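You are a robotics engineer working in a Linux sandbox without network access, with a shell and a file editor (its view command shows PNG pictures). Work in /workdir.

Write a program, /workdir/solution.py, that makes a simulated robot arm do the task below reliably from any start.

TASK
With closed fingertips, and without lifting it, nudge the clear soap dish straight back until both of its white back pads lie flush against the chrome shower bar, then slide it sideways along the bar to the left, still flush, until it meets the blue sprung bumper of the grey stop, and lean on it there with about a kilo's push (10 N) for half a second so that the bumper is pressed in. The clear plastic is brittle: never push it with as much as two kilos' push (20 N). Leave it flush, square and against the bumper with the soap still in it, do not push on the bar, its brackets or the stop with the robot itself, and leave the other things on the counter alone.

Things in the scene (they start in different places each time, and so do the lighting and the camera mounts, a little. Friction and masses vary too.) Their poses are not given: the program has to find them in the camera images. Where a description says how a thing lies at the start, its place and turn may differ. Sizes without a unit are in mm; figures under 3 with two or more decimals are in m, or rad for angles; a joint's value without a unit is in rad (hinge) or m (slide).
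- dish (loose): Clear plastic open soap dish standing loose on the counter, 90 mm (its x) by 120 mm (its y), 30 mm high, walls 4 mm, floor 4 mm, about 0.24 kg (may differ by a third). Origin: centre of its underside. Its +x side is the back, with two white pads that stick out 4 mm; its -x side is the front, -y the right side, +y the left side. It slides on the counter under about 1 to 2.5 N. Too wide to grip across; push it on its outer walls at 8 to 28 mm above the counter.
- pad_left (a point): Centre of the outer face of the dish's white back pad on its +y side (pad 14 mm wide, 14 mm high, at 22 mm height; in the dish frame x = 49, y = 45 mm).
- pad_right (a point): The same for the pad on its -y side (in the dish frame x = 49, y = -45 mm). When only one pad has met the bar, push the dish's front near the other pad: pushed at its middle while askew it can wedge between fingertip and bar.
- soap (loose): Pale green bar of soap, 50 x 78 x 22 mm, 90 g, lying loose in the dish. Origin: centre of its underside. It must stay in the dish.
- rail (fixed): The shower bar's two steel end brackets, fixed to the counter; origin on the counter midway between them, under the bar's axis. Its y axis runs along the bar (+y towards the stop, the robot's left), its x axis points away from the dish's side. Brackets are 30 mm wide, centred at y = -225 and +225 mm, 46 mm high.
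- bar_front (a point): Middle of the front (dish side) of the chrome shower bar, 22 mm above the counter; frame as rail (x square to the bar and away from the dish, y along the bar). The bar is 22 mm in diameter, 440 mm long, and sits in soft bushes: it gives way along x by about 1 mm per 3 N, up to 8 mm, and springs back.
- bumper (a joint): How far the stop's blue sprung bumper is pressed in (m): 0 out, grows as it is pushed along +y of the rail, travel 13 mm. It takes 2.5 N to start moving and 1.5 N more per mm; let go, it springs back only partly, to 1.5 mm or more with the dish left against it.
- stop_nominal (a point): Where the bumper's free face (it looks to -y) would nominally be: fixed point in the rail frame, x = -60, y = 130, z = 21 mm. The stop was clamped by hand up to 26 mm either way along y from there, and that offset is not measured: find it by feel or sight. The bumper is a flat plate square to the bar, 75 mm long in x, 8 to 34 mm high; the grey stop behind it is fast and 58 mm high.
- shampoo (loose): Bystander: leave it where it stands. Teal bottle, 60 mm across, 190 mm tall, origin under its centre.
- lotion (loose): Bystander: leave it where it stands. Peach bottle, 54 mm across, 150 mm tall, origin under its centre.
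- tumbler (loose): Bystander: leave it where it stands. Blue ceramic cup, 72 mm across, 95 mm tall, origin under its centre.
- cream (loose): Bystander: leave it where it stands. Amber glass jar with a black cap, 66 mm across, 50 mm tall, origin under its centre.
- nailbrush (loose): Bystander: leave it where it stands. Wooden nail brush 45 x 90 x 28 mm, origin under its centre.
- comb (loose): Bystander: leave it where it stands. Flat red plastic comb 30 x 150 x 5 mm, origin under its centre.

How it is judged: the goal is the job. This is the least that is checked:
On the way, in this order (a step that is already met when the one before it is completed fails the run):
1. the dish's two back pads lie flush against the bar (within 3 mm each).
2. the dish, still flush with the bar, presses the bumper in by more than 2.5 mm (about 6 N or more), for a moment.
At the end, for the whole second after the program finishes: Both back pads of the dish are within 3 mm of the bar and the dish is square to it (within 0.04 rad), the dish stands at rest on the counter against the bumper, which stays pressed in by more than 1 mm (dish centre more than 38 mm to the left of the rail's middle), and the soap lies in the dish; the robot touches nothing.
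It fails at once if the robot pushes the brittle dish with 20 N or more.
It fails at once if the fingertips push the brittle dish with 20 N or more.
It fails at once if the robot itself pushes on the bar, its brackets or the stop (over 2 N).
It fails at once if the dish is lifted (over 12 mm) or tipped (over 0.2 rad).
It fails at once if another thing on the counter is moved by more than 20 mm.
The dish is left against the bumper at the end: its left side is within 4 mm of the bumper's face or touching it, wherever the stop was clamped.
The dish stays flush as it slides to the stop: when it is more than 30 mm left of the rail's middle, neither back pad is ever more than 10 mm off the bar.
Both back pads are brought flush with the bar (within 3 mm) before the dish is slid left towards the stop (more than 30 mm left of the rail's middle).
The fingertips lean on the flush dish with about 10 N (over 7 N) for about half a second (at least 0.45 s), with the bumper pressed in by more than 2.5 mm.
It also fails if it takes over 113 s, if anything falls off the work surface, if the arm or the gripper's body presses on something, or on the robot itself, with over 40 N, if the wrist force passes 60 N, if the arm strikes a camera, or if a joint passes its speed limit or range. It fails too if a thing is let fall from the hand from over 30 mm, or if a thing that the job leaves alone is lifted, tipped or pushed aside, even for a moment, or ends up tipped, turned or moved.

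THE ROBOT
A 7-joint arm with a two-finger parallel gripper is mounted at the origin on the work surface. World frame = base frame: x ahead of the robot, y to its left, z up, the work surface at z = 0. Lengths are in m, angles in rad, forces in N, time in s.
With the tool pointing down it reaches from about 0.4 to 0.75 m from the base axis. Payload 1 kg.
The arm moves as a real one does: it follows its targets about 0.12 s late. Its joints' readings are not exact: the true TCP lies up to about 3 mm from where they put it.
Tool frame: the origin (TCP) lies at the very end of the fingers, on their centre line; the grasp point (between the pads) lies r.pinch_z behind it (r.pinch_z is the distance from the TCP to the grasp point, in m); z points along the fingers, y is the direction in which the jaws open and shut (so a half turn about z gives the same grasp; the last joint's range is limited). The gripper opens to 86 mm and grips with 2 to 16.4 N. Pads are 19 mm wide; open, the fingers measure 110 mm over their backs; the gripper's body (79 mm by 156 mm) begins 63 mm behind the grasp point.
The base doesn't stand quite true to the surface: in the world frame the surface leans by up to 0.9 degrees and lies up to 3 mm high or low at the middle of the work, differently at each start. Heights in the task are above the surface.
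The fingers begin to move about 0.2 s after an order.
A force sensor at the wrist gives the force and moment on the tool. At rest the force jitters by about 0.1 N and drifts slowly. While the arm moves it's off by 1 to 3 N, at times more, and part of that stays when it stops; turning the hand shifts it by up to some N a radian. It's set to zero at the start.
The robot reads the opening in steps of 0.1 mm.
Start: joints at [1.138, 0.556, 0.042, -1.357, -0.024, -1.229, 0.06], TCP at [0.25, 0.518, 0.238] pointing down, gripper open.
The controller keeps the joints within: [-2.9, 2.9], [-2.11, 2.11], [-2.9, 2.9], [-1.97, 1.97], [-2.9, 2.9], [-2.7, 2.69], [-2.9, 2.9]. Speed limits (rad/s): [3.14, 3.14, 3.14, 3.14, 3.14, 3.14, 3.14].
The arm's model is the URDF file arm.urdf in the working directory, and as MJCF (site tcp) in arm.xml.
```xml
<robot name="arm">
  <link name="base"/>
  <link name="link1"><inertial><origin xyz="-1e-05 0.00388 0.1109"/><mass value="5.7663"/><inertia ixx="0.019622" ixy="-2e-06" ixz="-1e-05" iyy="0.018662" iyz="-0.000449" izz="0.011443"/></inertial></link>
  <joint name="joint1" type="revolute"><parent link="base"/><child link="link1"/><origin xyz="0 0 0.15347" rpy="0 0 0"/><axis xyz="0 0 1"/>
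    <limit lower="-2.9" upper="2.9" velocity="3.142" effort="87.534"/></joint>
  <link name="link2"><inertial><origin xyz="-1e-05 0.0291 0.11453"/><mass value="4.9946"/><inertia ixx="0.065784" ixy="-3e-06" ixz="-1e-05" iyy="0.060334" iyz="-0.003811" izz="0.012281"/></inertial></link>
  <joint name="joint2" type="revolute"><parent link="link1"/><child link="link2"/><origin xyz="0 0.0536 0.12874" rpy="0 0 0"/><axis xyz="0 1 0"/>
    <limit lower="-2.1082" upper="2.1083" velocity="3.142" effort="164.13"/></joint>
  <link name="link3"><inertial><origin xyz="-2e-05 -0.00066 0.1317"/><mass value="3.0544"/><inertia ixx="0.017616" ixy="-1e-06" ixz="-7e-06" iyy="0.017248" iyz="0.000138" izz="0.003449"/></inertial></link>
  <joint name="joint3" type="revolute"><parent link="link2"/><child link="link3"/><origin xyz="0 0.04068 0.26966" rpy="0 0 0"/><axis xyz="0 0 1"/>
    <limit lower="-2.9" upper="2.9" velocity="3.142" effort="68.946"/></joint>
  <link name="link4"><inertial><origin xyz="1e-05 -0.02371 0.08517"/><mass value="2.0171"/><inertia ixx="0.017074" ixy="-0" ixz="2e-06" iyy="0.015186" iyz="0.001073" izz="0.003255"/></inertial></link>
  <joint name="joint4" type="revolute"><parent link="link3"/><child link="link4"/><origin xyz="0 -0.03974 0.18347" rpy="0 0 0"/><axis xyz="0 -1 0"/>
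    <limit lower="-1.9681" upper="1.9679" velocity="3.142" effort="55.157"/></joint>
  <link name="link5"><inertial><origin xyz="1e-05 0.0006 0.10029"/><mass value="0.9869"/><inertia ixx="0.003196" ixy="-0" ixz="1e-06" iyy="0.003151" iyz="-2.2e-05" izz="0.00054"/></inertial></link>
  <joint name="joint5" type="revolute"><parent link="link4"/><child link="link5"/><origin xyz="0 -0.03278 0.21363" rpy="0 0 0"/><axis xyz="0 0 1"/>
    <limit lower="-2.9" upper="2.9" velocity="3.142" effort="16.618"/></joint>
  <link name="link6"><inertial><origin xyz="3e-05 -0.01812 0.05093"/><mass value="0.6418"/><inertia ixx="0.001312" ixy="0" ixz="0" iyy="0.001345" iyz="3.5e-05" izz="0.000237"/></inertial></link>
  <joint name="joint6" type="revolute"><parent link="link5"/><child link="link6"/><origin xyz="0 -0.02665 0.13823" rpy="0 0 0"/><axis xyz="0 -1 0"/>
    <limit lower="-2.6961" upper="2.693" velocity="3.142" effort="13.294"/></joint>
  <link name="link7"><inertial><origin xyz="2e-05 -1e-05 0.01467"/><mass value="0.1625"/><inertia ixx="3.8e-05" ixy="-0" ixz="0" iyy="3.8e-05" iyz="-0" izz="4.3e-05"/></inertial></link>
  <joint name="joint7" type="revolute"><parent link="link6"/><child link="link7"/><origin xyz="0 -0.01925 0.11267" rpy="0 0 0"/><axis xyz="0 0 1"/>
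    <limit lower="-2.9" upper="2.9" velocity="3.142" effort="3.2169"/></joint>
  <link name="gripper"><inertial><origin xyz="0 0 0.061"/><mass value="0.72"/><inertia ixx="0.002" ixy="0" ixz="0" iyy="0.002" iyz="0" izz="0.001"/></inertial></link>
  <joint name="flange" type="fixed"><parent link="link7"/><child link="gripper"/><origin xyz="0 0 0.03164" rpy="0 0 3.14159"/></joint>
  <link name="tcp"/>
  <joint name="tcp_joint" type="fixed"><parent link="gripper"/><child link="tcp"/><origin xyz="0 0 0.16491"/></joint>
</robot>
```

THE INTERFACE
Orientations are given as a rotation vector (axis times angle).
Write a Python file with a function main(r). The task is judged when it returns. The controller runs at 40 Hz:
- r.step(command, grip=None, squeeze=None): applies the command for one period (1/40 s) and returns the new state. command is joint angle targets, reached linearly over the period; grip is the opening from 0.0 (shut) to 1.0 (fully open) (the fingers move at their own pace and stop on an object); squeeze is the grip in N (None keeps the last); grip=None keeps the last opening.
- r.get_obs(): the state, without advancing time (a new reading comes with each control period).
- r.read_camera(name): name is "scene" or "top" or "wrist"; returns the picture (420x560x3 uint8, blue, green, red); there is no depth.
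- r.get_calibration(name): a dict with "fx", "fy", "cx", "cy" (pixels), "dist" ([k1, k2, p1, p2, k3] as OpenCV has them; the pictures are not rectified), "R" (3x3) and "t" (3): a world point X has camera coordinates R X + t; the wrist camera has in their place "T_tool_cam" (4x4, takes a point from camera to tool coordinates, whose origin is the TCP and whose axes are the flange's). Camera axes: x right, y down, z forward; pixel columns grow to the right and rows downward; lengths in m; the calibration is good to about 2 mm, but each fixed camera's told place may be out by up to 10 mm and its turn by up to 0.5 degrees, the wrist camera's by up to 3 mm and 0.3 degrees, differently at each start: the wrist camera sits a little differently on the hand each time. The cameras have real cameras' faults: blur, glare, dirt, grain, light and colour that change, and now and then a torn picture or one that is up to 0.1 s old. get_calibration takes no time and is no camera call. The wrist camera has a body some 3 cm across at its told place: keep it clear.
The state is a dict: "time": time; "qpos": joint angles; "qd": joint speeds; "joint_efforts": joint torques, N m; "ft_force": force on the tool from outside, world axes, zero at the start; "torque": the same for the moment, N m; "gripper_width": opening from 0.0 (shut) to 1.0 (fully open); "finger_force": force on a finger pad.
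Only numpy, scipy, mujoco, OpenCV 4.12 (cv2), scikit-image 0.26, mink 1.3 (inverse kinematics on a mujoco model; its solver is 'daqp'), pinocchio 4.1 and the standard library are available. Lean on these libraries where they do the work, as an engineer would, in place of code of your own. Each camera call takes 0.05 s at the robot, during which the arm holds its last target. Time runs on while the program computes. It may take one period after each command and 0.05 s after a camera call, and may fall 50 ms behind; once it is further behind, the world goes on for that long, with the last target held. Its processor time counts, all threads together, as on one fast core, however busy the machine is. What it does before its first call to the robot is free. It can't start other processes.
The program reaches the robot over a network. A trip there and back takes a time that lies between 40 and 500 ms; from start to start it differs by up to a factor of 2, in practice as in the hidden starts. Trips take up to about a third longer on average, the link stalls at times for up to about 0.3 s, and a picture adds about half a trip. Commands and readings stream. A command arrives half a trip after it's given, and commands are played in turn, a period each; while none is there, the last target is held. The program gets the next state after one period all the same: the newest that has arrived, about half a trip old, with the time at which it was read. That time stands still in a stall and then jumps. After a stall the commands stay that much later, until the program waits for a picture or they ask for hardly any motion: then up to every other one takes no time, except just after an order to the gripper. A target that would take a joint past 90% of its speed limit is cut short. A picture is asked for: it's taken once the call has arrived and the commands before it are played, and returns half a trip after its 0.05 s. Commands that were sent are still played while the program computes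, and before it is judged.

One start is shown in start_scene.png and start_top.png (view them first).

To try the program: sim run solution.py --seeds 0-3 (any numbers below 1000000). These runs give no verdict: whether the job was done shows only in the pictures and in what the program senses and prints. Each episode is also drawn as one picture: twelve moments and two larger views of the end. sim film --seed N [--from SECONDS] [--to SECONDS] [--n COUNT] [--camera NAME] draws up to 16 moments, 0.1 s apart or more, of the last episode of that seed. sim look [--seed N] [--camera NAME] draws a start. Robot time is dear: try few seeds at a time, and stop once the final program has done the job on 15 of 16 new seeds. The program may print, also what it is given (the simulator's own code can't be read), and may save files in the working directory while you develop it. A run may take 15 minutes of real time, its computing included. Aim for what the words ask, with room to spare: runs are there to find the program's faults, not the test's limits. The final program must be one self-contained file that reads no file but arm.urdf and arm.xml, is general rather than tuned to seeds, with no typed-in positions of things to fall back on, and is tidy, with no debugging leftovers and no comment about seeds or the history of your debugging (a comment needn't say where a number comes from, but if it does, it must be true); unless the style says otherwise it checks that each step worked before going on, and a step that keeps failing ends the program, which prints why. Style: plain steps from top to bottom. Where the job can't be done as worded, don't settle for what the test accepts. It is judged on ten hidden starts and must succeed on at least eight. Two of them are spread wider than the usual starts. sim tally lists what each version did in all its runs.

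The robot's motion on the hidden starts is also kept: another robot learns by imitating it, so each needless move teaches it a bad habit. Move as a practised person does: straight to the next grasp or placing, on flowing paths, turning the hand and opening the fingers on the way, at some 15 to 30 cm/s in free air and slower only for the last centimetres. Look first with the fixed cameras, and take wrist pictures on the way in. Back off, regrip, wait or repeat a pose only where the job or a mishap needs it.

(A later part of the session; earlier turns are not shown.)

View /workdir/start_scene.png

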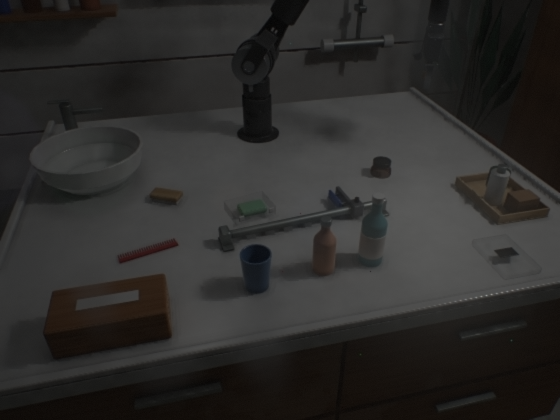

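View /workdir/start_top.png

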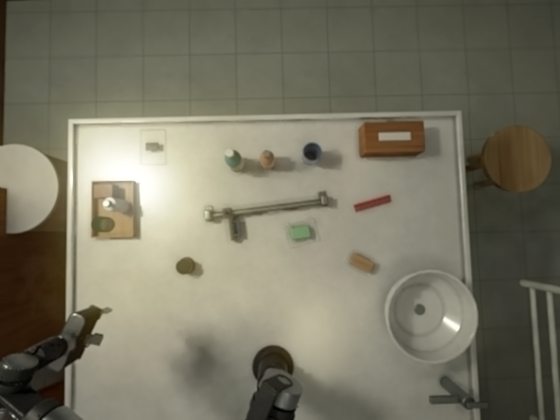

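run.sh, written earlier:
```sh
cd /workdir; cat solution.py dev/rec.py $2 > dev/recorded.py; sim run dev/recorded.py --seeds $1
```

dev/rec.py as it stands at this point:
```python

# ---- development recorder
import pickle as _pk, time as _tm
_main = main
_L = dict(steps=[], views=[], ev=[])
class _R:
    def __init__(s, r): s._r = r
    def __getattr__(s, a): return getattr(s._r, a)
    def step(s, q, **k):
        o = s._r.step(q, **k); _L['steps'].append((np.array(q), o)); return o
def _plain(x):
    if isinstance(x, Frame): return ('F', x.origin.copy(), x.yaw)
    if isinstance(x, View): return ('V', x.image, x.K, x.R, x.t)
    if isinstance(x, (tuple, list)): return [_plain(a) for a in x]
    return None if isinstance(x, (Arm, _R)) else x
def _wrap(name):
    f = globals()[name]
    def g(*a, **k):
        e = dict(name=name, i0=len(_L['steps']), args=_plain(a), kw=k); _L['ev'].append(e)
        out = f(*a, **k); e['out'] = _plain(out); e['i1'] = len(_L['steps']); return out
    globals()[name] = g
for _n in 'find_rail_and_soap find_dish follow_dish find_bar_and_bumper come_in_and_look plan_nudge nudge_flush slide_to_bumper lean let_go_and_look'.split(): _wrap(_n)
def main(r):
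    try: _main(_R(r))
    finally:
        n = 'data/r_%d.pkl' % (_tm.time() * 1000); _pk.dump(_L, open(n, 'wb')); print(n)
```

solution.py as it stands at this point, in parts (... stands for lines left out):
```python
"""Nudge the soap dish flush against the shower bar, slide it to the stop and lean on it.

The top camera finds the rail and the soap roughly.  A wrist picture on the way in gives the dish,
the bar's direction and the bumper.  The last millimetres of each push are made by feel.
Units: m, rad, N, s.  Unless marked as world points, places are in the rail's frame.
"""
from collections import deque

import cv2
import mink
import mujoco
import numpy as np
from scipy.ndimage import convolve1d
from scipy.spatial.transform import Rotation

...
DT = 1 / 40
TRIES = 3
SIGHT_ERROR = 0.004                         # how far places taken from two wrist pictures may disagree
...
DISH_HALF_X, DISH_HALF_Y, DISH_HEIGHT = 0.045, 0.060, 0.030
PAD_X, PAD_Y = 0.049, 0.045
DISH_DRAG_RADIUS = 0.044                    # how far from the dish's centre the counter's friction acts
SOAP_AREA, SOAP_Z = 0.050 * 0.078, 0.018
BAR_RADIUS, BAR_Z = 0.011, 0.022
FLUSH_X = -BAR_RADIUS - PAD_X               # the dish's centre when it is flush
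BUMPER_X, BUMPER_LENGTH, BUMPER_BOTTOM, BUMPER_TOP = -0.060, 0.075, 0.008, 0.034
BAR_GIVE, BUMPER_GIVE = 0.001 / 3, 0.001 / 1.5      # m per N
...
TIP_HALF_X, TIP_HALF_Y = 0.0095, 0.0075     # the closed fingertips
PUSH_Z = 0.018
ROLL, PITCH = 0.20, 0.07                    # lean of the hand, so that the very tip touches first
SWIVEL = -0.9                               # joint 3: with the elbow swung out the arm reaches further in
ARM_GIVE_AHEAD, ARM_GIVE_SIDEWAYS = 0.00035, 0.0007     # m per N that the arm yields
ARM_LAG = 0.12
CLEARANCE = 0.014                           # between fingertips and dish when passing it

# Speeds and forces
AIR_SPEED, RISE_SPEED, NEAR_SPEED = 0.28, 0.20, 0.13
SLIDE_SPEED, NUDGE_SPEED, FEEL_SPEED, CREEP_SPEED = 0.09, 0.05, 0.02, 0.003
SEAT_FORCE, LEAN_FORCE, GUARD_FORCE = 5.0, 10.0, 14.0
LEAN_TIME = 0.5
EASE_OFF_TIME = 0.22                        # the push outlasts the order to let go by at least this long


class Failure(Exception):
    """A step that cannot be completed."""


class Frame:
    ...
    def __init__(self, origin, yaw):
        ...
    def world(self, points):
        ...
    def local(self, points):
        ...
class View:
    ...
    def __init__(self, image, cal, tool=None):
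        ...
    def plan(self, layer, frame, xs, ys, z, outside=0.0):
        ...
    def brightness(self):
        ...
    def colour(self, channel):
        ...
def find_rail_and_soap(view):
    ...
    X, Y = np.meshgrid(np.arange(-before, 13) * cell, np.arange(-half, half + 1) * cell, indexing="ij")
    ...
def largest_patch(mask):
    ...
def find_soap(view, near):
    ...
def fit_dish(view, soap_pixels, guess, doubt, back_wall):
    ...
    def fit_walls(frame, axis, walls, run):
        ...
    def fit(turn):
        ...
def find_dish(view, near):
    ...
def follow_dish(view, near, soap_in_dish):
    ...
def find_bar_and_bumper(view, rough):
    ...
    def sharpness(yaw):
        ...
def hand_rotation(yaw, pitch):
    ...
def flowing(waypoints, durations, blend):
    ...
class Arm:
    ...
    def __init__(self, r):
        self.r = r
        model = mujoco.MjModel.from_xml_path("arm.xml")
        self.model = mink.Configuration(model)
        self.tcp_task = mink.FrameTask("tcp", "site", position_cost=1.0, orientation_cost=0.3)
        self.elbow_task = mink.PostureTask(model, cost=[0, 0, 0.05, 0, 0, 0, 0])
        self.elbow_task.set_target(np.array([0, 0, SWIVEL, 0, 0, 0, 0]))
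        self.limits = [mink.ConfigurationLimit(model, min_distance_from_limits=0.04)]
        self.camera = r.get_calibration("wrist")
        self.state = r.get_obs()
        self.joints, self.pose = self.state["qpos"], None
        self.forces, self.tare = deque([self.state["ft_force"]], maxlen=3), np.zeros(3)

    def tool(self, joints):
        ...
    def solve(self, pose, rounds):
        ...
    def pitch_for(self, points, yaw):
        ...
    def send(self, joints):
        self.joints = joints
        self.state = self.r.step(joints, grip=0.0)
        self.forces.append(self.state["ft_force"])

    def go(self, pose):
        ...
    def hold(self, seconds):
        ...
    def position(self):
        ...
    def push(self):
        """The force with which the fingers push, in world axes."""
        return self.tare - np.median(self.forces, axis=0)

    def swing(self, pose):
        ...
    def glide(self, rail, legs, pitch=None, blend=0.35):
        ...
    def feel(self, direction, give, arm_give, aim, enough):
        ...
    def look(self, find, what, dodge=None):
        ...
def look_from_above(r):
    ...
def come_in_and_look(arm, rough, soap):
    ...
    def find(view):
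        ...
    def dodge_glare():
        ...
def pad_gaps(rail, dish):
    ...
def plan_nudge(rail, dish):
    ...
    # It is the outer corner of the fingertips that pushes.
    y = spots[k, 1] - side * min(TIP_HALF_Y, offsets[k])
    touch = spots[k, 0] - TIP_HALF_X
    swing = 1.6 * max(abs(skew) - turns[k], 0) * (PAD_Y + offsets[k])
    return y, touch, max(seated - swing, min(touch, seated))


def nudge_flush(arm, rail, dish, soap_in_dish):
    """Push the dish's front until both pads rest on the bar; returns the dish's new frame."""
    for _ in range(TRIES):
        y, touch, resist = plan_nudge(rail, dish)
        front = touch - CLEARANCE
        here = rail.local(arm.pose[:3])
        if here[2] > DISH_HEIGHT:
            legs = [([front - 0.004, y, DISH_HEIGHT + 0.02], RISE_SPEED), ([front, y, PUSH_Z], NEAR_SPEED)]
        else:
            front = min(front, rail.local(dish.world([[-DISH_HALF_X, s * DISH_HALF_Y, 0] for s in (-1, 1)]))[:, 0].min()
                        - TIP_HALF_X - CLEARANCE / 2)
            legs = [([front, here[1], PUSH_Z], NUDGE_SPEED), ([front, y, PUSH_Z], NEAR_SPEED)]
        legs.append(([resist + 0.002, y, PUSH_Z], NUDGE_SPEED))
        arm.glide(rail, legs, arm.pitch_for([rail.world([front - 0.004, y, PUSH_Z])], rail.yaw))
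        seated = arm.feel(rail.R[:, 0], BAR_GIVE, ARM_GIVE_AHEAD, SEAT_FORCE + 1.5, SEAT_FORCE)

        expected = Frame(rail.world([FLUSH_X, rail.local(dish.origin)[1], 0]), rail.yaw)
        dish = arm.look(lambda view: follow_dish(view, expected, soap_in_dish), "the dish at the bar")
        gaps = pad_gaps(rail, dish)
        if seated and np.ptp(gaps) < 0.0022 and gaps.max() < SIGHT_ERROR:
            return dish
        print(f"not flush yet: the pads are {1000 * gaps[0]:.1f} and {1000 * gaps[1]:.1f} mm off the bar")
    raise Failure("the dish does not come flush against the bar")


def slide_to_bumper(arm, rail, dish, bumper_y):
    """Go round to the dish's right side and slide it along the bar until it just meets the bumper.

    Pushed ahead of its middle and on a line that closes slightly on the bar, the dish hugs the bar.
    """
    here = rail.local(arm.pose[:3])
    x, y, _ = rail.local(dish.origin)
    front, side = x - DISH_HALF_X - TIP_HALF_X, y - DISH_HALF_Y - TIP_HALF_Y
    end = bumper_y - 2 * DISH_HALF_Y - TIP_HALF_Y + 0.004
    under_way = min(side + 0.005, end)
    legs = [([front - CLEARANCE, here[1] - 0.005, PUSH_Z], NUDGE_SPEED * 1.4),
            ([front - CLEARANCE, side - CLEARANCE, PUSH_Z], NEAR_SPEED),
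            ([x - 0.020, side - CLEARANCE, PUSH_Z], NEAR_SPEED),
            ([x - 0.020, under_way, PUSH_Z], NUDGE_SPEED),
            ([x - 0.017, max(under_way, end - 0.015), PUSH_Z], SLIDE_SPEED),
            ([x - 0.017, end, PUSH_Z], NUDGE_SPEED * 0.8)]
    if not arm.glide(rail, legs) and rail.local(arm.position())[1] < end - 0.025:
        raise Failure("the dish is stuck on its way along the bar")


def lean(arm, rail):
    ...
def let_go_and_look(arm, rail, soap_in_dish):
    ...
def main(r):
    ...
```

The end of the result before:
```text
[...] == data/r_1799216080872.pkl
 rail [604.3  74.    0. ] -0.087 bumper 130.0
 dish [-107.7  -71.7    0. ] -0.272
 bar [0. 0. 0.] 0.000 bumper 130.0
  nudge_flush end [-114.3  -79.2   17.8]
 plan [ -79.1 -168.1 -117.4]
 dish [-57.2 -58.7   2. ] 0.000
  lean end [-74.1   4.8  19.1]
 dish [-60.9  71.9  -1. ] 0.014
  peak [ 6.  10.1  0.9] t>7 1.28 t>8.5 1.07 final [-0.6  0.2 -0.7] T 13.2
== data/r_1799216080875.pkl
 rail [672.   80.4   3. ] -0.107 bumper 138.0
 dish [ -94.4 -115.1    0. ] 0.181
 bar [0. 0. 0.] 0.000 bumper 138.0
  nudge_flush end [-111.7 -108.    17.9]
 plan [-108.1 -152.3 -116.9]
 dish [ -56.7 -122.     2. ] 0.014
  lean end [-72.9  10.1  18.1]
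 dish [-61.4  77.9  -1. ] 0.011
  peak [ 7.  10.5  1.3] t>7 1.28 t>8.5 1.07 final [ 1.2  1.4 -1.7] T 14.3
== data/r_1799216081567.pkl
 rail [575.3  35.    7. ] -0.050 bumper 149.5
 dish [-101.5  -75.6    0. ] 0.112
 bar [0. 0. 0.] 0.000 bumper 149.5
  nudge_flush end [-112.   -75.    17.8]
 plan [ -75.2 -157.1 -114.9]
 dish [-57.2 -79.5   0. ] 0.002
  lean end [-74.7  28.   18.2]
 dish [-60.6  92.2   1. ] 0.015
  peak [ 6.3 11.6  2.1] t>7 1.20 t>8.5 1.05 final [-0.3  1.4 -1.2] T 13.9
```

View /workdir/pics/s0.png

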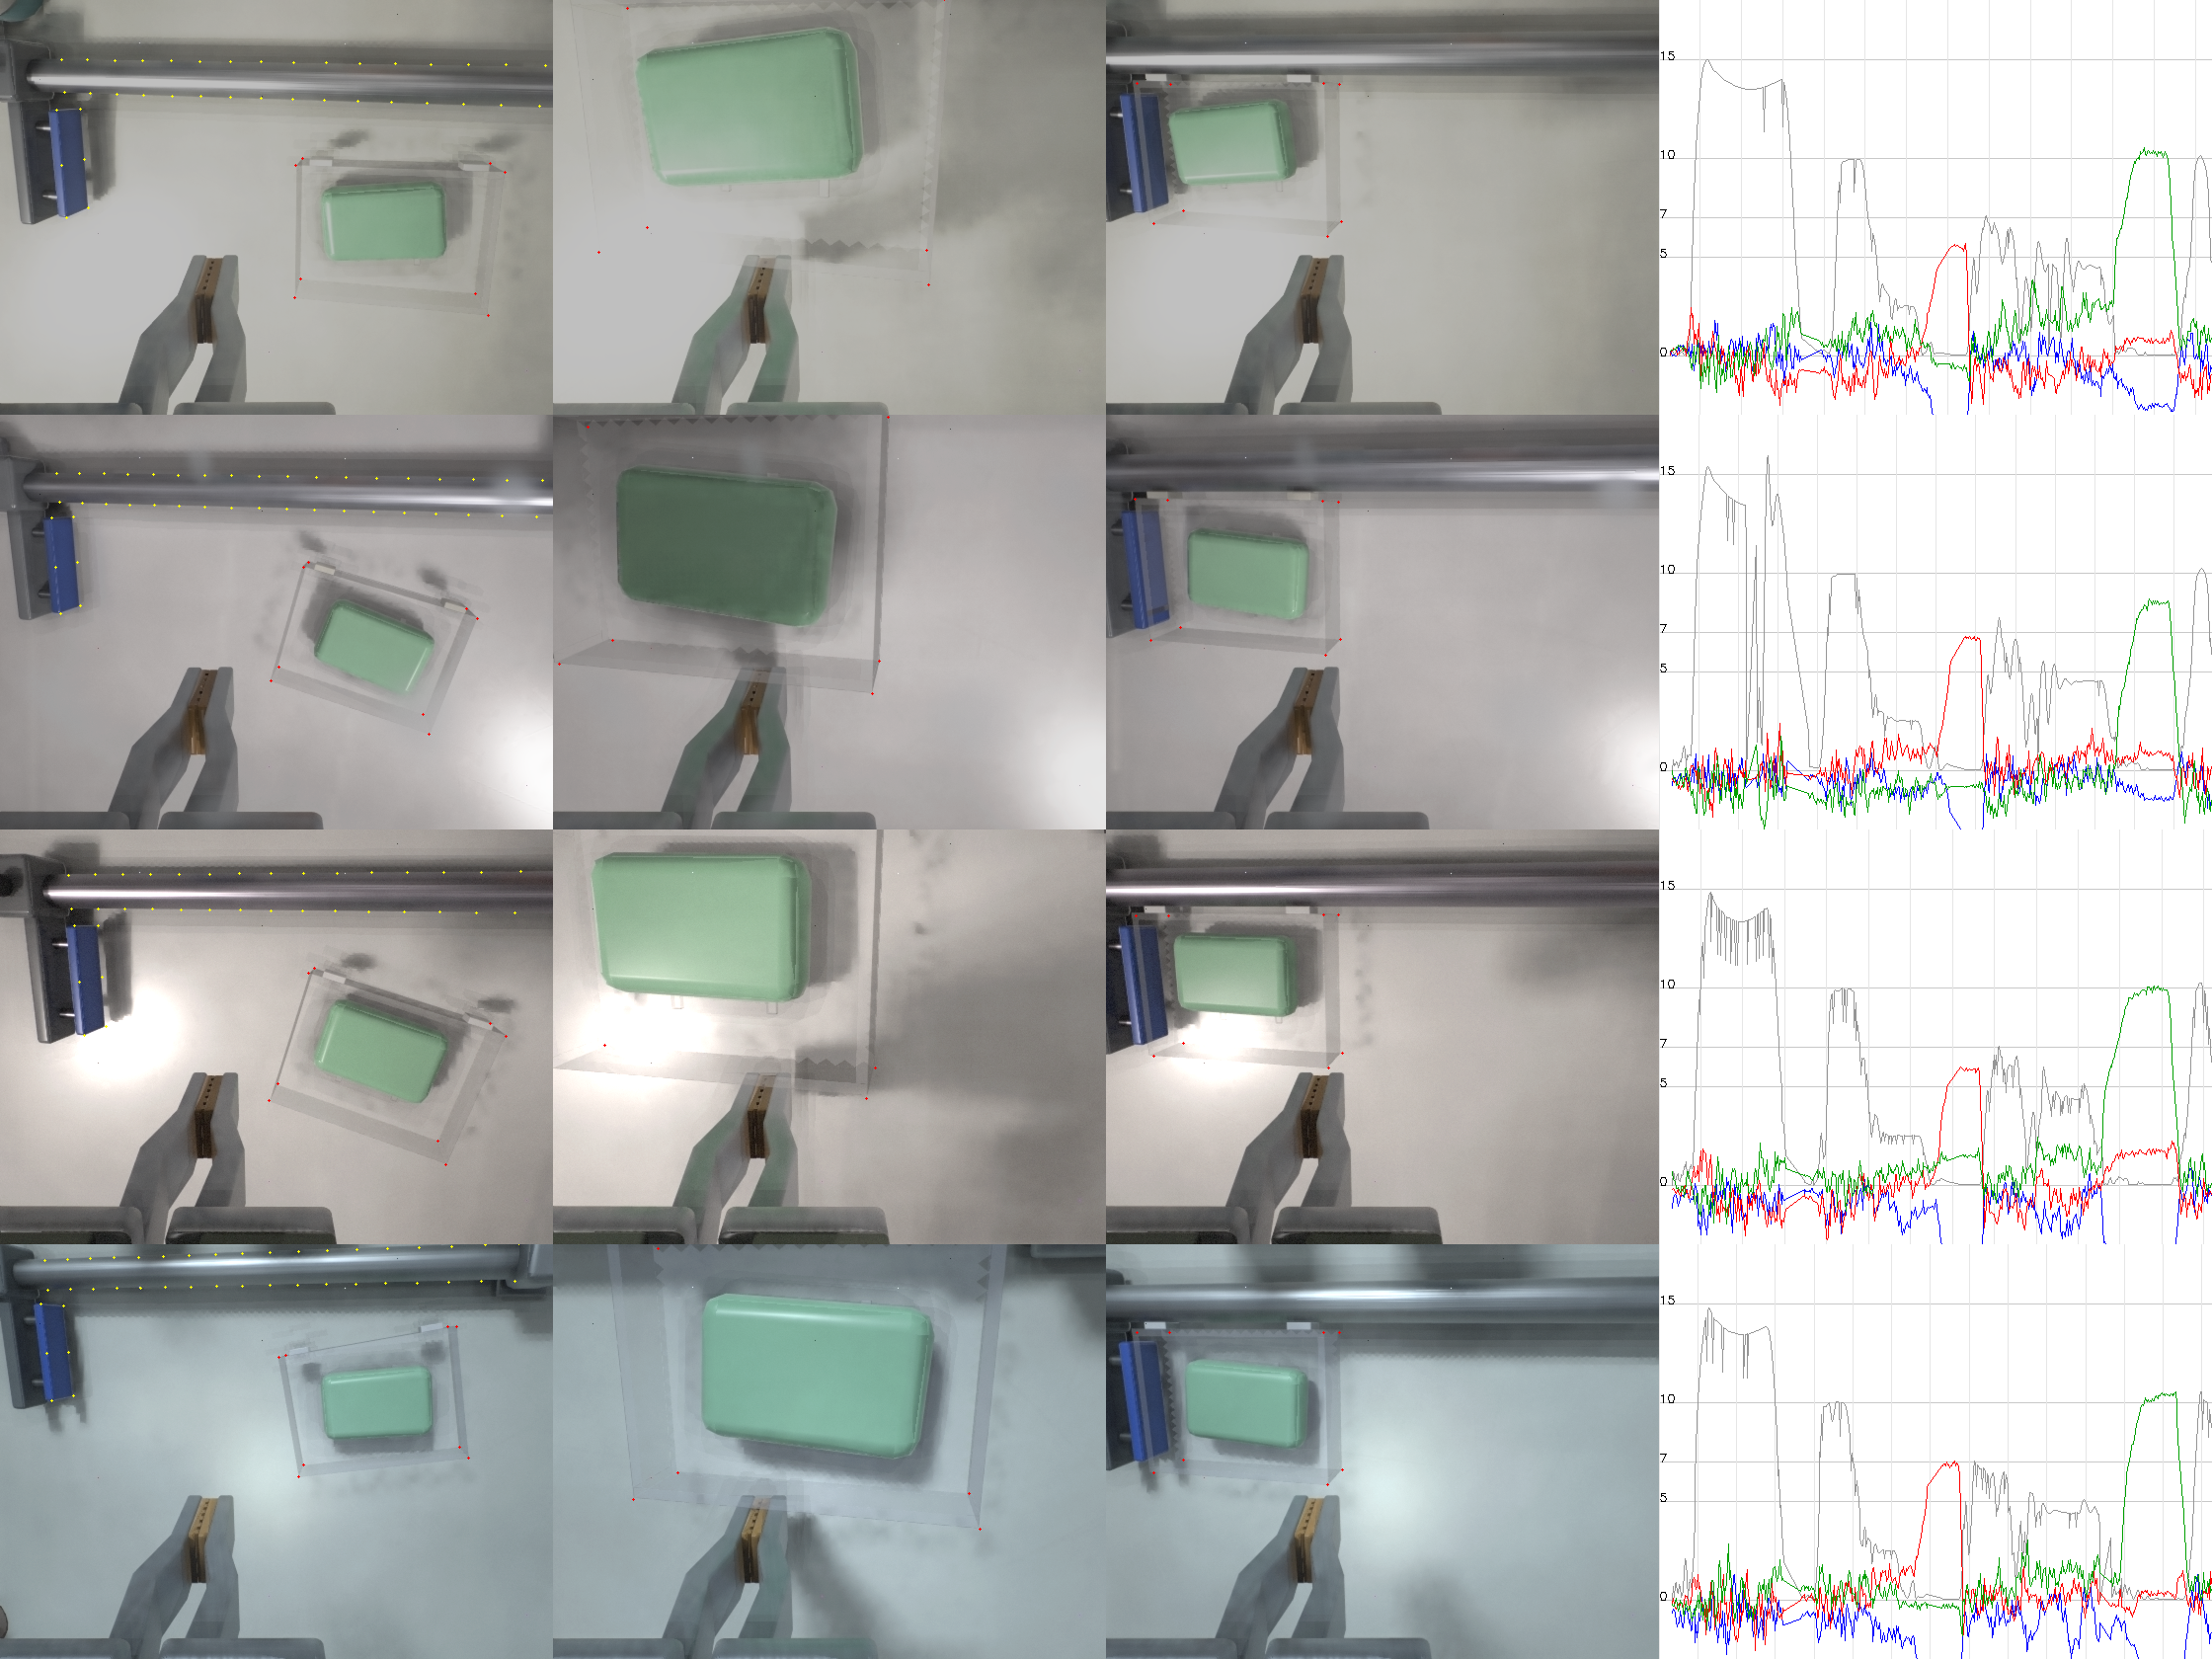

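```bash
cd /workdir; python3 - <<'E'
s=open('solution.py').read()
def rep(a,b):
    global s
    assert s.count(a)==1,a
    s=s.replace(a,b)
rep("from collections import deque\n\n","")
rep('self.forces, self.tare = deque([self.state["ft_force"]], maxlen=3), np.zeros(3)','self.history, self.tare = [self.state], np.zeros(3)')
rep('self.forces.append(self.state["ft_force"])','self.history.append(self.state)')
rep('''        return self.tare - np.median(self.forces, axis=0)
''','''        return self.tare - np.median([state["ft_force"] for state in self.history[-3:]], axis=0)
''')
rep("EASE_OFF_TIME = 0.22                        # the push outlasts the order to let go by at least this long","EASE_OFF_TIME = 0.35                        # the push outlasts the decision to let go by at least this long")
a=s.index("def lean(");b=s.index("def main(")
s=s[:a]+'''def lean_and_let_go(arm, rail):
    """Press the bumper in, ease off and lift away; returns the mean force of the lean and its duration."""
    left, first = rail.R[:, 1], len(arm.history)
    if not arm.feel(left, BUMPER_GIVE, ARM_GIVE_SIDEWAYS, LEAN_FORCE + 0.5, LEAN_FORCE - 1):
        raise Failure("the dish does not meet the bumper")
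    arm.hold(LEAN_TIME - EASE_OFF_TIME)

    # Slowly at first, so that the bumper does not throw the dish back.
    x, y, _ = rail.local(arm.pose[:3])
    arm.glide(rail, [([x, y - 0.014, PUSH_Z], EASE_SPEED),
                     ([x, y - 0.024, PUSH_Z + 0.003], NUDGE_SPEED),
                     ([x - 0.01, y - 0.028, 0.12], RISE_SPEED)])
    arm.hold(ARM_LAG)

    times, forces = np.transpose([(s["time"], (arm.tare - s["ft_force"]) @ left) for s in arm.history[first:]])
    firm = forces > 0.8 * LEAN_FORCE
    return forces[firm].mean(), np.diff(times)[firm[:-1]].sum()


def look_at_result(arm, rail, bumper_y, soap_in_dish):
    """The dish's frame, and whether it stands flush and against the bumper."""
    expected = Frame(rail.world([FLUSH_X, bumper_y - DISH_HALF_Y, 0]), rail.yaw)
    dish = arm.look(lambda view: follow_dish(view, expected, soap_in_dish), "the dish at the stop")
    gaps = pad_gaps(rail, dish)
    pressed = rail.local(dish.origin)[1] + DISH_HALF_Y - bumper_y
    print(f"by sight the pads are {1000 * gaps[0]:.1f} and {1000 * gaps[1]:.1f} mm off the bar "
          f"and the bumper is in by {1000 * pressed:.1f} mm")
    return dish, np.ptp(gaps) < 0.003 and gaps.max() < SIGHT_ERROR and pressed > -SIGHT_ERROR


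def main(r):
    arm = Arm(r)
    try:
        rough_rail, soap = look_from_above(r)
        dish, soap_in_dish, rail, bumper_y = come_in_and_look(arm, rough_rail, soap)
        for _ in range(TRIES):
            dish = nudge_flush(arm, rail, dish, soap_in_dish)
            slide_to_bumper(arm, rail, dish, bumper_y)
            force, duration = lean_and_let_go(arm, rail)
            print(f"leaned with {force:.1f} N for {duration:.2f} s")
            dish, in_place = look_at_result(arm, rail, bumper_y, soap_in_dish)
            if in_place and duration >= LEAN_TIME:
                print("done")
                return
        raise Failure("the lean does not hold, or the dish does not stay flush and against the bumper")
    except Failure as failure:
        print(f"stopped: {failure}")
'''
rep("SLIDE_SPEED, NUDGE_SPEED, FEEL_SPEED, CREEP_SPEED = 0.09, 0.05, 0.02, 0.003","SLIDE_SPEED, NUDGE_SPEED, EASE_SPEED, FEEL_SPEED, CREEP_SPEED = 0.09, 0.05, 0.035, 0.02, 0.003")
rep("PUSH_Z], NUDGE_SPEED * 1.4)","PUSH_Z], NUDGE_SPEED)")
rep("PUSH_Z], NUDGE_SPEED * 0.8)","PUSH_Z], EASE_SPEED)")
open('solution.py','w').write(s)
s=open('dev/rec.py').read();open('dev/rec.py','w').write(s.replace("lean let_go_and_look","lean_and_let_go look_at_result"))
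E
cat > dev/kin.py <<'E'
import sys;sys.path.insert(0,'.')
import solution as S,numpy as np,pickle,glob,io,contextlib
from scipy.spatial.transform import Rotation
cal=pickle.load(open(glob.glob('data/g_*')[0],'rb'))['cal_wrist']
class R:
    def __init__(s): s.q=np.array([1.138, 0.556, 0.042, -1.357, -0.024, -1.229, 0.06]);s.Q=[s.q]
    def get_obs(s): return dict(qpos=s.q,ft_force=np.zeros(3),time=len(s.Q)/40)
    def get_calibration(s,n): return cal
    def step(s,q,grip): s.q=np.array(q);s.Q.append(s.q);return s.get_obs()
rng=np.random.default_rng(0)
go=S.Arm.go
def g(a,p): go(a,p);a.err=max(getattr(a,'err',0),np.linalg.norm(a.position()-p[:3]))
S.Arm.go=g;S.Arm.feel=lambda *a:True
for rx,ry,yaw in [(x,y,w) for x in (.46,.51,.76) for y in (-.17,0,.17) for w in (-.3,.3)]:
  for dx,dy,sk in ((-.13,-.135,.38),(-.13,-.04,-.38)):
    r=R();a=S.Arm(r);rail=S.Frame([rx,ry,0],yaw);d=S.Frame(rail.world([dx,dy,0]),yaw+sk);fl=S.Frame(rail.world([-.06,dy,0]),yaw)
    try:
        a.look=lambda *x:None;S.come_in_and_look(a,rail,d.origin);n=len(r.Q);e0=np.linalg.norm(a.position()-a.pose[:3])
        a.look=lambda *x:fl;S.nudge_flush(a,rail,d,None);p=a.pose[4];S.slide_to_bumper(a,rail,fl,.156)
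        x,y,_=rail.local(a.pose[:3]);a.glide(rail,[([x-.01,y-.028,.12],.2)])
        Q=np.array(r.Q);P=np.array([a.tool(q)[:3,3] for q in Q[:n]])
        print(rx,ry,yaw,dy,'pitch %.2f err %.1f %.1f mm qd %.2f q3 %.2f swing zmin %.3f xmax %.2f'%(p,e0*1e3,a.err*1e3,abs(np.diff(Q,axis=0)).max()*40,Q[:,2].min(),P[:,2].min(),rail.local(P)[:,0].max()))
    except S.Failure as e: print(rx,ry,yaw,dy,e)
E
python3 dev/kin.py; sim film --seed 5 --from 9 --to 13.5 --n 12 --camera wrist
```

```text
0.46 -0.17 -0.3 -0.135 pitch -0.13 err 0.0 0.0 mm qd 0.73 q3 -0.90 swing zmin 0.208 xmax -0.03
0.46 -0.17 -0.3 -0.04 pitch -0.33 err 0.0 0.0 mm qd 0.67 q3 -0.90 swing zmin 0.185 xmax -0.02
0.46 -0.17 0.3 -0.135 pitch 0.07 err 0.0 0.0 mm qd 0.52 q3 -0.90 swing zmin 0.195 xmax 0.12
0.46 -0.17 0.3 -0.04 pitch 0.07 err 0.0 0.0 mm qd 0.60 q3 -0.90 swing zmin 0.146 xmax 0.08
0.46 0 -0.3 -0.135 the dish is too close to the base to be reached
0.46 0 -0.3 -0.04 the dish is too close to the base to be reached
0.46 0 0.3 -0.135 pitch 0.07 err 0.0 0.0 mm qd 0.72 q3 -0.90 swing zmin 0.198 xmax 0.03
0.46 0 0.3 -0.04 pitch -0.28 err 0.0 0.0 mm qd 0.65 q3 -0.90 swing zmin 0.178 xmax 0.02
0.46 0.17 -0.3 -0.135 the dish is too close to the base to be reached
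0.46 0.17 -0.3 -0.04 the dish is too close to the base to be reached
0.46 0.17 0.3 -0.135 pitch -0.28 err 0.0 0.0 mm qd 0.61 q3 -0.90 swing zmin 0.213 xmax -0.02
0.46 0.17 0.3 -0.04 the dish is too close to the base to be reached
0.51 -0.17 -0.3 -0.135 pitch -0.03 err 0.0 0.0 mm qd 0.70 q3 -0.90 swing zmin 0.200 xmax -0.07
0.51 -0.17 -0.3 -0.04 pitch -0.18 err 0.0 0.0 mm qd 0.62 q3 -0.90 swing zmin 0.167 xmax -0.05
0.51 -0.17 0.3 -0.135 pitch 0.07 err 0.0 0.0 mm qd 0.47 q3 -0.90 swing zmin 0.196 xmax 0.08
0.51 -0.17 0.3 -0.04 pitch 0.07 err 0.0 0.0 mm qd 0.54 q3 -0.90 swing zmin 0.146 xmax 0.05
0.51 0 -0.3 -0.135 the dish is too close to the base to be reached
0.51 0 -0.3 -0.04 the dish is too close to the base to be reached
0.51 0 0.3 -0.135 pitch 0.07 err 0.0 0.0 mm qd 0.63 q3 -0.90 swing zmin 0.195 xmax -0.01
0.51 0 0.3 -0.04 pitch -0.08 err 0.0 0.0 mm qd 0.73 q3 -0.90 swing zmin 0.161 xmax -0.02
0.51 0.17 -0.3 -0.135 the dish is too close to the base to be reached
0.51 0.17 -0.3 -0.04 pitch -0.33 err 0.0 0.0 mm qd 0.73 q3 -0.90 swing zmin 0.187 xmax -0.02
0.51 0.17 0.3 -0.135 pitch -0.08 err 0.0 0.0 mm qd 0.68 q3 -0.90 swing zmin 0.203 xmax -0.06
0.51 0.17 0.3 -0.04 pitch -0.18 err 0.0 0.0 mm qd 0.65 q3 -0.90 swing zmin 0.172 xmax -0.04
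0.76 -0.17 -0.3 -0.135 pitch 0.07 err 0.0 0.0 mm qd 0.65 q3 -0.90 swing zmin 0.207 xmax -0.10
0.76 -0.17 -0.3 -0.04 pitch 0.07 err 0.0 0.0 mm qd 0.72 q3 -0.90 swing zmin 0.148 xmax -0.08
0.76 -0.17 0.3 -0.135 pitch 0.07 err 0.0 57.4 mm qd 11.62 q3 -0.94 swing zmin 0.208 xmax 0.01
0.76 -0.17 0.3 -0.04 pitch 0.07 err 0.0 0.0 mm qd 1.16 q3 -0.90 swing zmin 0.148 xmax -0.04
0.76 0 -0.3 -0.135 pitch 0.07 err 0.0 0.0 mm qd 0.64 q3 -0.90 swing zmin 0.199 xmax -0.10
0.76 0 -0.3 -0.04 pitch 0.07 err 0.0 0.0 mm qd 0.74 q3 -0.90 swing zmin 0.148 xmax -0.08
0.76 0 0.3 -0.135 pitch 0.07 err 0.0 0.0 mm qd 1.01 q3 -0.90 swing zmin 0.208 xmax -0.07
0.76 0 0.3 -0.04 pitch 0.07 err 0.0 0.0 mm qd 0.60 q3 -0.90 swing zmin 0.148 xmax -0.08
0.76 0.17 -0.3 -0.135 pitch 0.07 err 0.0 0.0 mm qd 0.66 q3 -0.90 swing zmin 0.198 xmax -0.10
0.76 0.17 -0.3 -0.04 pitch 0.07 err 0.0 0.0 mm qd 0.79 q3 -0.90 swing zmin 0.148 xmax -0.08
0.76 0.17 0.3 -0.135 pitch 0.07 err 0.0 0.0 mm qd 0.68 q3 -0.90 swing zmin 0.208 xmax -0.10
0.76 0.17 0.3 -0.04 pitch 0.07 err 0.0 0.0 mm qd 0.67 q3 -0.90 swing zmin 0.148 xmax -0.08
picture: /workdir/pics/part_0_5.png
```

View /workdir/pics/part_0_5.png

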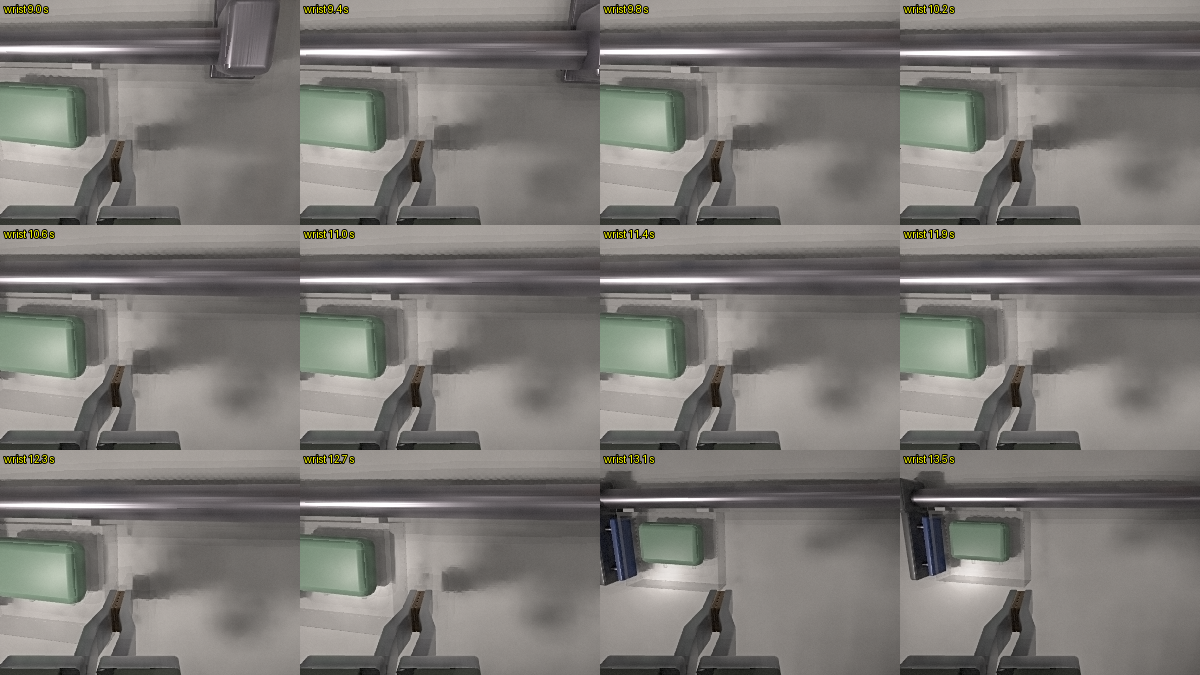

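```bash
cd /workdir; python3 - <<'E'
s=open('solution.py').read()
def rep(a,b):
    global s
    assert s.count(a)==1,a
    s=s.replace(a,b)
a=s.index("def nudge_flush(");b=s.index("def slide_to_bumper(")
s=s[:a]+'''def nudge_flush(arm, rail, dish, soap_in_dish):
    """Push the dish's front until both pads rest on the bar; returns the dish's new frame."""
    for _ in range(TRIES):
        y, touch, resist = plan_nudge(rail, dish)
        pitch = arm.pitch_for([rail.world([touch - 2 * CLEARANCE, y, PUSH_Z])], rail.yaw)
        overhang = (DISH_HEIGHT - PUSH_Z) * np.tan(max(-pitch, 0))
        front = touch - overhang - CLEARANCE
        here = rail.local(arm.pose[:3])
        if here[2] > DISH_HEIGHT:
            legs = [([front - 0.004, y, DISH_HEIGHT + 0.02], RISE_SPEED), ([front, y, PUSH_Z], NEAR_SPEED)]
        else:
            legs = [([front, here[1], PUSH_Z], NUDGE_SPEED), ([front, y, PUSH_Z], NEAR_SPEED)]
        arm.glide(rail, legs + [([resist - overhang + 0.002, y, PUSH_Z], NUDGE_SPEED)], pitch)
        seated = arm.feel(rail.R[:, 0], BAR_GIVE, ARM_GIVE_AHEAD, SEAT_FORCE + 1.5, SEAT_FORCE)

        expected = Frame(rail.world([FLUSH_X, rail.local(dish.origin)[1], 0]), rail.yaw)
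        dish = arm.look(lambda view: follow_dish(view, expected, soap_in_dish), "the dish at the bar")
        gaps = pad_gaps(rail, dish)
        if seated and np.ptp(gaps) < 0.0022 and gaps.max() < SIGHT_ERROR:
            return dish
        print(f"not flush yet: the pads are {1000 * gaps[0]:.1f} and {1000 * gaps[1]:.1f} mm off the bar")
    raise Failure("the dish does not come flush against the bar")


'''+s[b:]
rep("""    if not arm.glide(rail, legs) and""","""    pitch = arm.pitch_for([rail.world(point) for point, _ in legs[::2]], rail.yaw)
    if not arm.glide(rail, legs, pitch) and""")
open('solution.py','w').write(s)
E
sed -i 's/for x in (.46,.51,.76) for y in (-.17,0,.17) for w in (-.3,.3)/for x in (.5,.73) for y in (-.15,0,.15) for w in (-.26,.26)/' dev/kin.py; python3 dev/kin.py
cat > dev/inj1.py <<'E'
# fault injection: strongly leaning hand for the first push, first wrist picture useless, first push off to the wrong side
_pf=Arm.pitch_for; _c=dict(p=0,d=0,n=0)
def _p(a,pts,yaw): return -0.33 if len(pts)==1 else _pf(a,pts,yaw)
Arm.pitch_for=_p
_fd=find_dish
def find_dish(*a):
    _c['d']+=1
    return None if _c['d']==1 else _fd(*a)
E
cat > dev/inj2.py <<'E'
# fault injection: first push at the dish's middle, first result check rejected
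_c=dict(n=0,r=0); _pn=plan_nudge; _lr=look_at_result
def plan_nudge(rail,dish):
    y,t,r=_pn(rail,dish); _c['n']+=1
    return (rail.local(dish.world([-.045,-.004*np.sign(dish.yaw-rail.yaw),0]))[1],t,r) if _c['n']==1 else (y,t,r)
def look_at_result(*a):
    d,ok=_lr(*a); _c['r']+=1
    return d,ok and _c['r']>1
E
bash dev/run.sh 11-11 dev/inj1.py; bash dev/run.sh 9-9 dev/inj2.py; python3 dev/show.py 2
```

View /workdir/pics/s0.png

```text
0.5 -0.15 -0.26 -0.135 pitch -0.08 err 0.0 0.0 mm qd 0.79 q3 -0.90 swing zmin 0.203 xmax -0.06
0.5 -0.15 -0.26 -0.04 pitch -0.23 err 0.0 0.0 mm qd 0.76 q3 -0.90 swing zmin 0.171 xmax -0.04
0.5 -0.15 0.26 -0.135 pitch 0.07 err 0.0 0.0 mm qd 0.48 q3 -0.90 swing zmin 0.195 xmax 0.06
0.5 -0.15 0.26 -0.04 pitch 0.07 err 0.0 0.0 mm qd 0.60 q3 -0.90 swing zmin 0.146 xmax 0.03
0.5 0 -0.26 -0.135 the dish is too close to the base to be reached
0.5 0 -0.26 -0.04 the dish is too close to the base to be reached
0.5 0 0.26 -0.135 pitch 0.07 err 0.0 0.0 mm qd 0.68 q3 -0.90 swing zmin 0.196 xmax -0.01
0.5 0 0.26 -0.04 pitch -0.18 err 0.0 0.0 mm qd 0.78 q3 -0.90 swing zmin 0.166 xmax -0.02
0.5 0.15 -0.26 -0.135 the dish is too close to the base to be reached
0.5 0.15 -0.26 -0.04 the dish is too close to the base to be reached
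0.5 0.15 0.26 -0.135 pitch -0.18 err 0.0 0.0 mm qd 0.76 q3 -0.90 swing zmin 0.209 xmax -0.04
0.5 0.15 0.26 -0.04 pitch -0.28 err 0.0 0.0 mm qd 0.75 q3 -0.90 swing zmin 0.177 xmax -0.03
0.73 -0.15 -0.26 -0.135 pitch 0.07 err 0.0 0.0 mm qd 0.59 q3 -0.90 swing zmin 0.202 xmax -0.10
0.73 -0.15 -0.26 -0.04 pitch 0.07 err 0.0 0.0 mm qd 0.66 q3 -0.90 swing zmin 0.148 xmax -0.08
0.73 -0.15 0.26 -0.135 pitch 0.07 err 0.0 29.5 mm qd 31.83 q3 -0.91 swing zmin 0.208 xmax -0.02
0.73 -0.15 0.26 -0.04 pitch 0.07 err 0.0 0.0 mm qd 0.61 q3 -0.90 swing zmin 0.148 xmax -0.05
0.73 0 -0.26 -0.135 pitch 0.07 err 0.0 0.0 mm qd 0.60 q3 -0.90 swing zmin 0.197 xmax -0.10
0.73 0 -0.26 -0.04 pitch 0.07 err 0.0 0.0 mm qd 0.68 q3 -0.90 swing zmin 0.148 xmax -0.08
0.73 0 0.26 -0.135 pitch 0.07 err 0.0 0.0 mm qd 0.64 q3 -0.90 swing zmin 0.208 xmax -0.08
0.73 0 0.26 -0.04 pitch 0.07 err 0.0 0.0 mm qd 0.52 q3 -0.90 swing zmin 0.148 xmax -0.08
0.73 0.15 -0.26 -0.135 pitch 0.07 err 0.0 0.0 mm qd 0.62 q3 -0.90 swing zmin 0.195 xmax -0.10
0.73 0.15 -0.26 -0.04 pitch 0.07 err 0.0 0.0 mm qd 0.73 q3 -0.90 swing zmin 0.148 xmax -0.08
0.73 0.15 0.26 -0.135 pitch 0.07 err 0.0 0.0 mm qd 0.57 q3 -0.90 swing zmin 0.205 xmax -0.10
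0.73 0.15 0.26 -0.04 pitch 0.07 err 0.0 0.0 mm qd 0.62 q3 -0.90 swing zmin 0.148 xmax -0.08
seed 11: ran (19.59 s, 0.17 s of it while the program computed)
  peaks (forces smoothed over 0.04 s; joint_speed as a share of its limit): {'wrist_N': 10.4, 'joint_speed': 0.23}
  printed:
    leaned with 9.8 N for 0.88 s
    by sight the pads are 0.8 and 0.9 mm off the bar and the bumper is in by 4.4 mm
    done
    data/r_1799216198093.pkl
seed 11 drawn, picture: /workdir/pics/film_25_11.png
1 run
seed 9: ran (23.65 s, 0.14 s of it while the program computed)
  peaks (forces smoothed over 0.04 s; joint_speed as a share of its limit): {'wrist_N': 10.01, 'joint_speed': 0.22}
  printed:
    not flush yet: the pads are -1.1 and 4.4 mm off the bar
    leaned with 9.5 N for 0.78 s
    by sight the pads are -0.8 and -1.2 mm off the bar and the bumper is in by 2.6 mm
    leaned with 9.1 N for 1.15 s
    by sight the pads are -0.3 and -0.7 mm off the bar and the bumper is in by 3.1 mm
    done
    data/r_1799216222557.pkl
seed 9 drawn, picture: /workdir/pics/film_26_9.png
1 run
== data/r_1799216198093.pkl
 rail [ 505.8 -104.2    0. ] -0.190 bumper 115.5
 dish [ -94.3 -118.4    0. ] 0.270
 bar [0. 0. 0.] 0.000 bumper 115.5
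  nudge_flush end [-116.  -103.2   18. ]
 plan [-103.1 -156.7 -118.3]
 dish [ -58.9 -129.    -1. ] 0.009
 dish [-60.9  59.9   0. ] -0.002
  peak [ 7.  10.5  1.4] t>7 1.01 t>8.5 0.83 final [-0.8  0.2 -2.3] T 17.8
== data/r_1799216222557.pkl
 rail [577.  -24.5   2. ] 0.113 bumper 144.5
 dish [-95.2 -49.7   0. ] -0.283
 bar [0. 0. 0.] 0.000 bumper 144.5
  nudge_flush end [-113.6  -70.2   18.2]
 plan [ -65.2 -158.2 -118.7]
 dish [-61.5 -37.3   1. ] -0.061
 plan [ -69.  -118.5 -118.5]
 dish [-59. -35.   0.] 0.000
 dish [-59.   87.1   4. ] 0.004
  nudge_flush end [-113.5  123.1   18. ]
 plan [ 121.4 -113.7 -114.5]
 dish [-57.3  88.1   5. ] 0.004
 dish [-59.5  87.6   3. ] 0.004
  peak [ 7.4 10.4  2.8] t>7 8.52 t>8.5 8.43 final [ 0.3  0.9 -1. ] T 22.0
```

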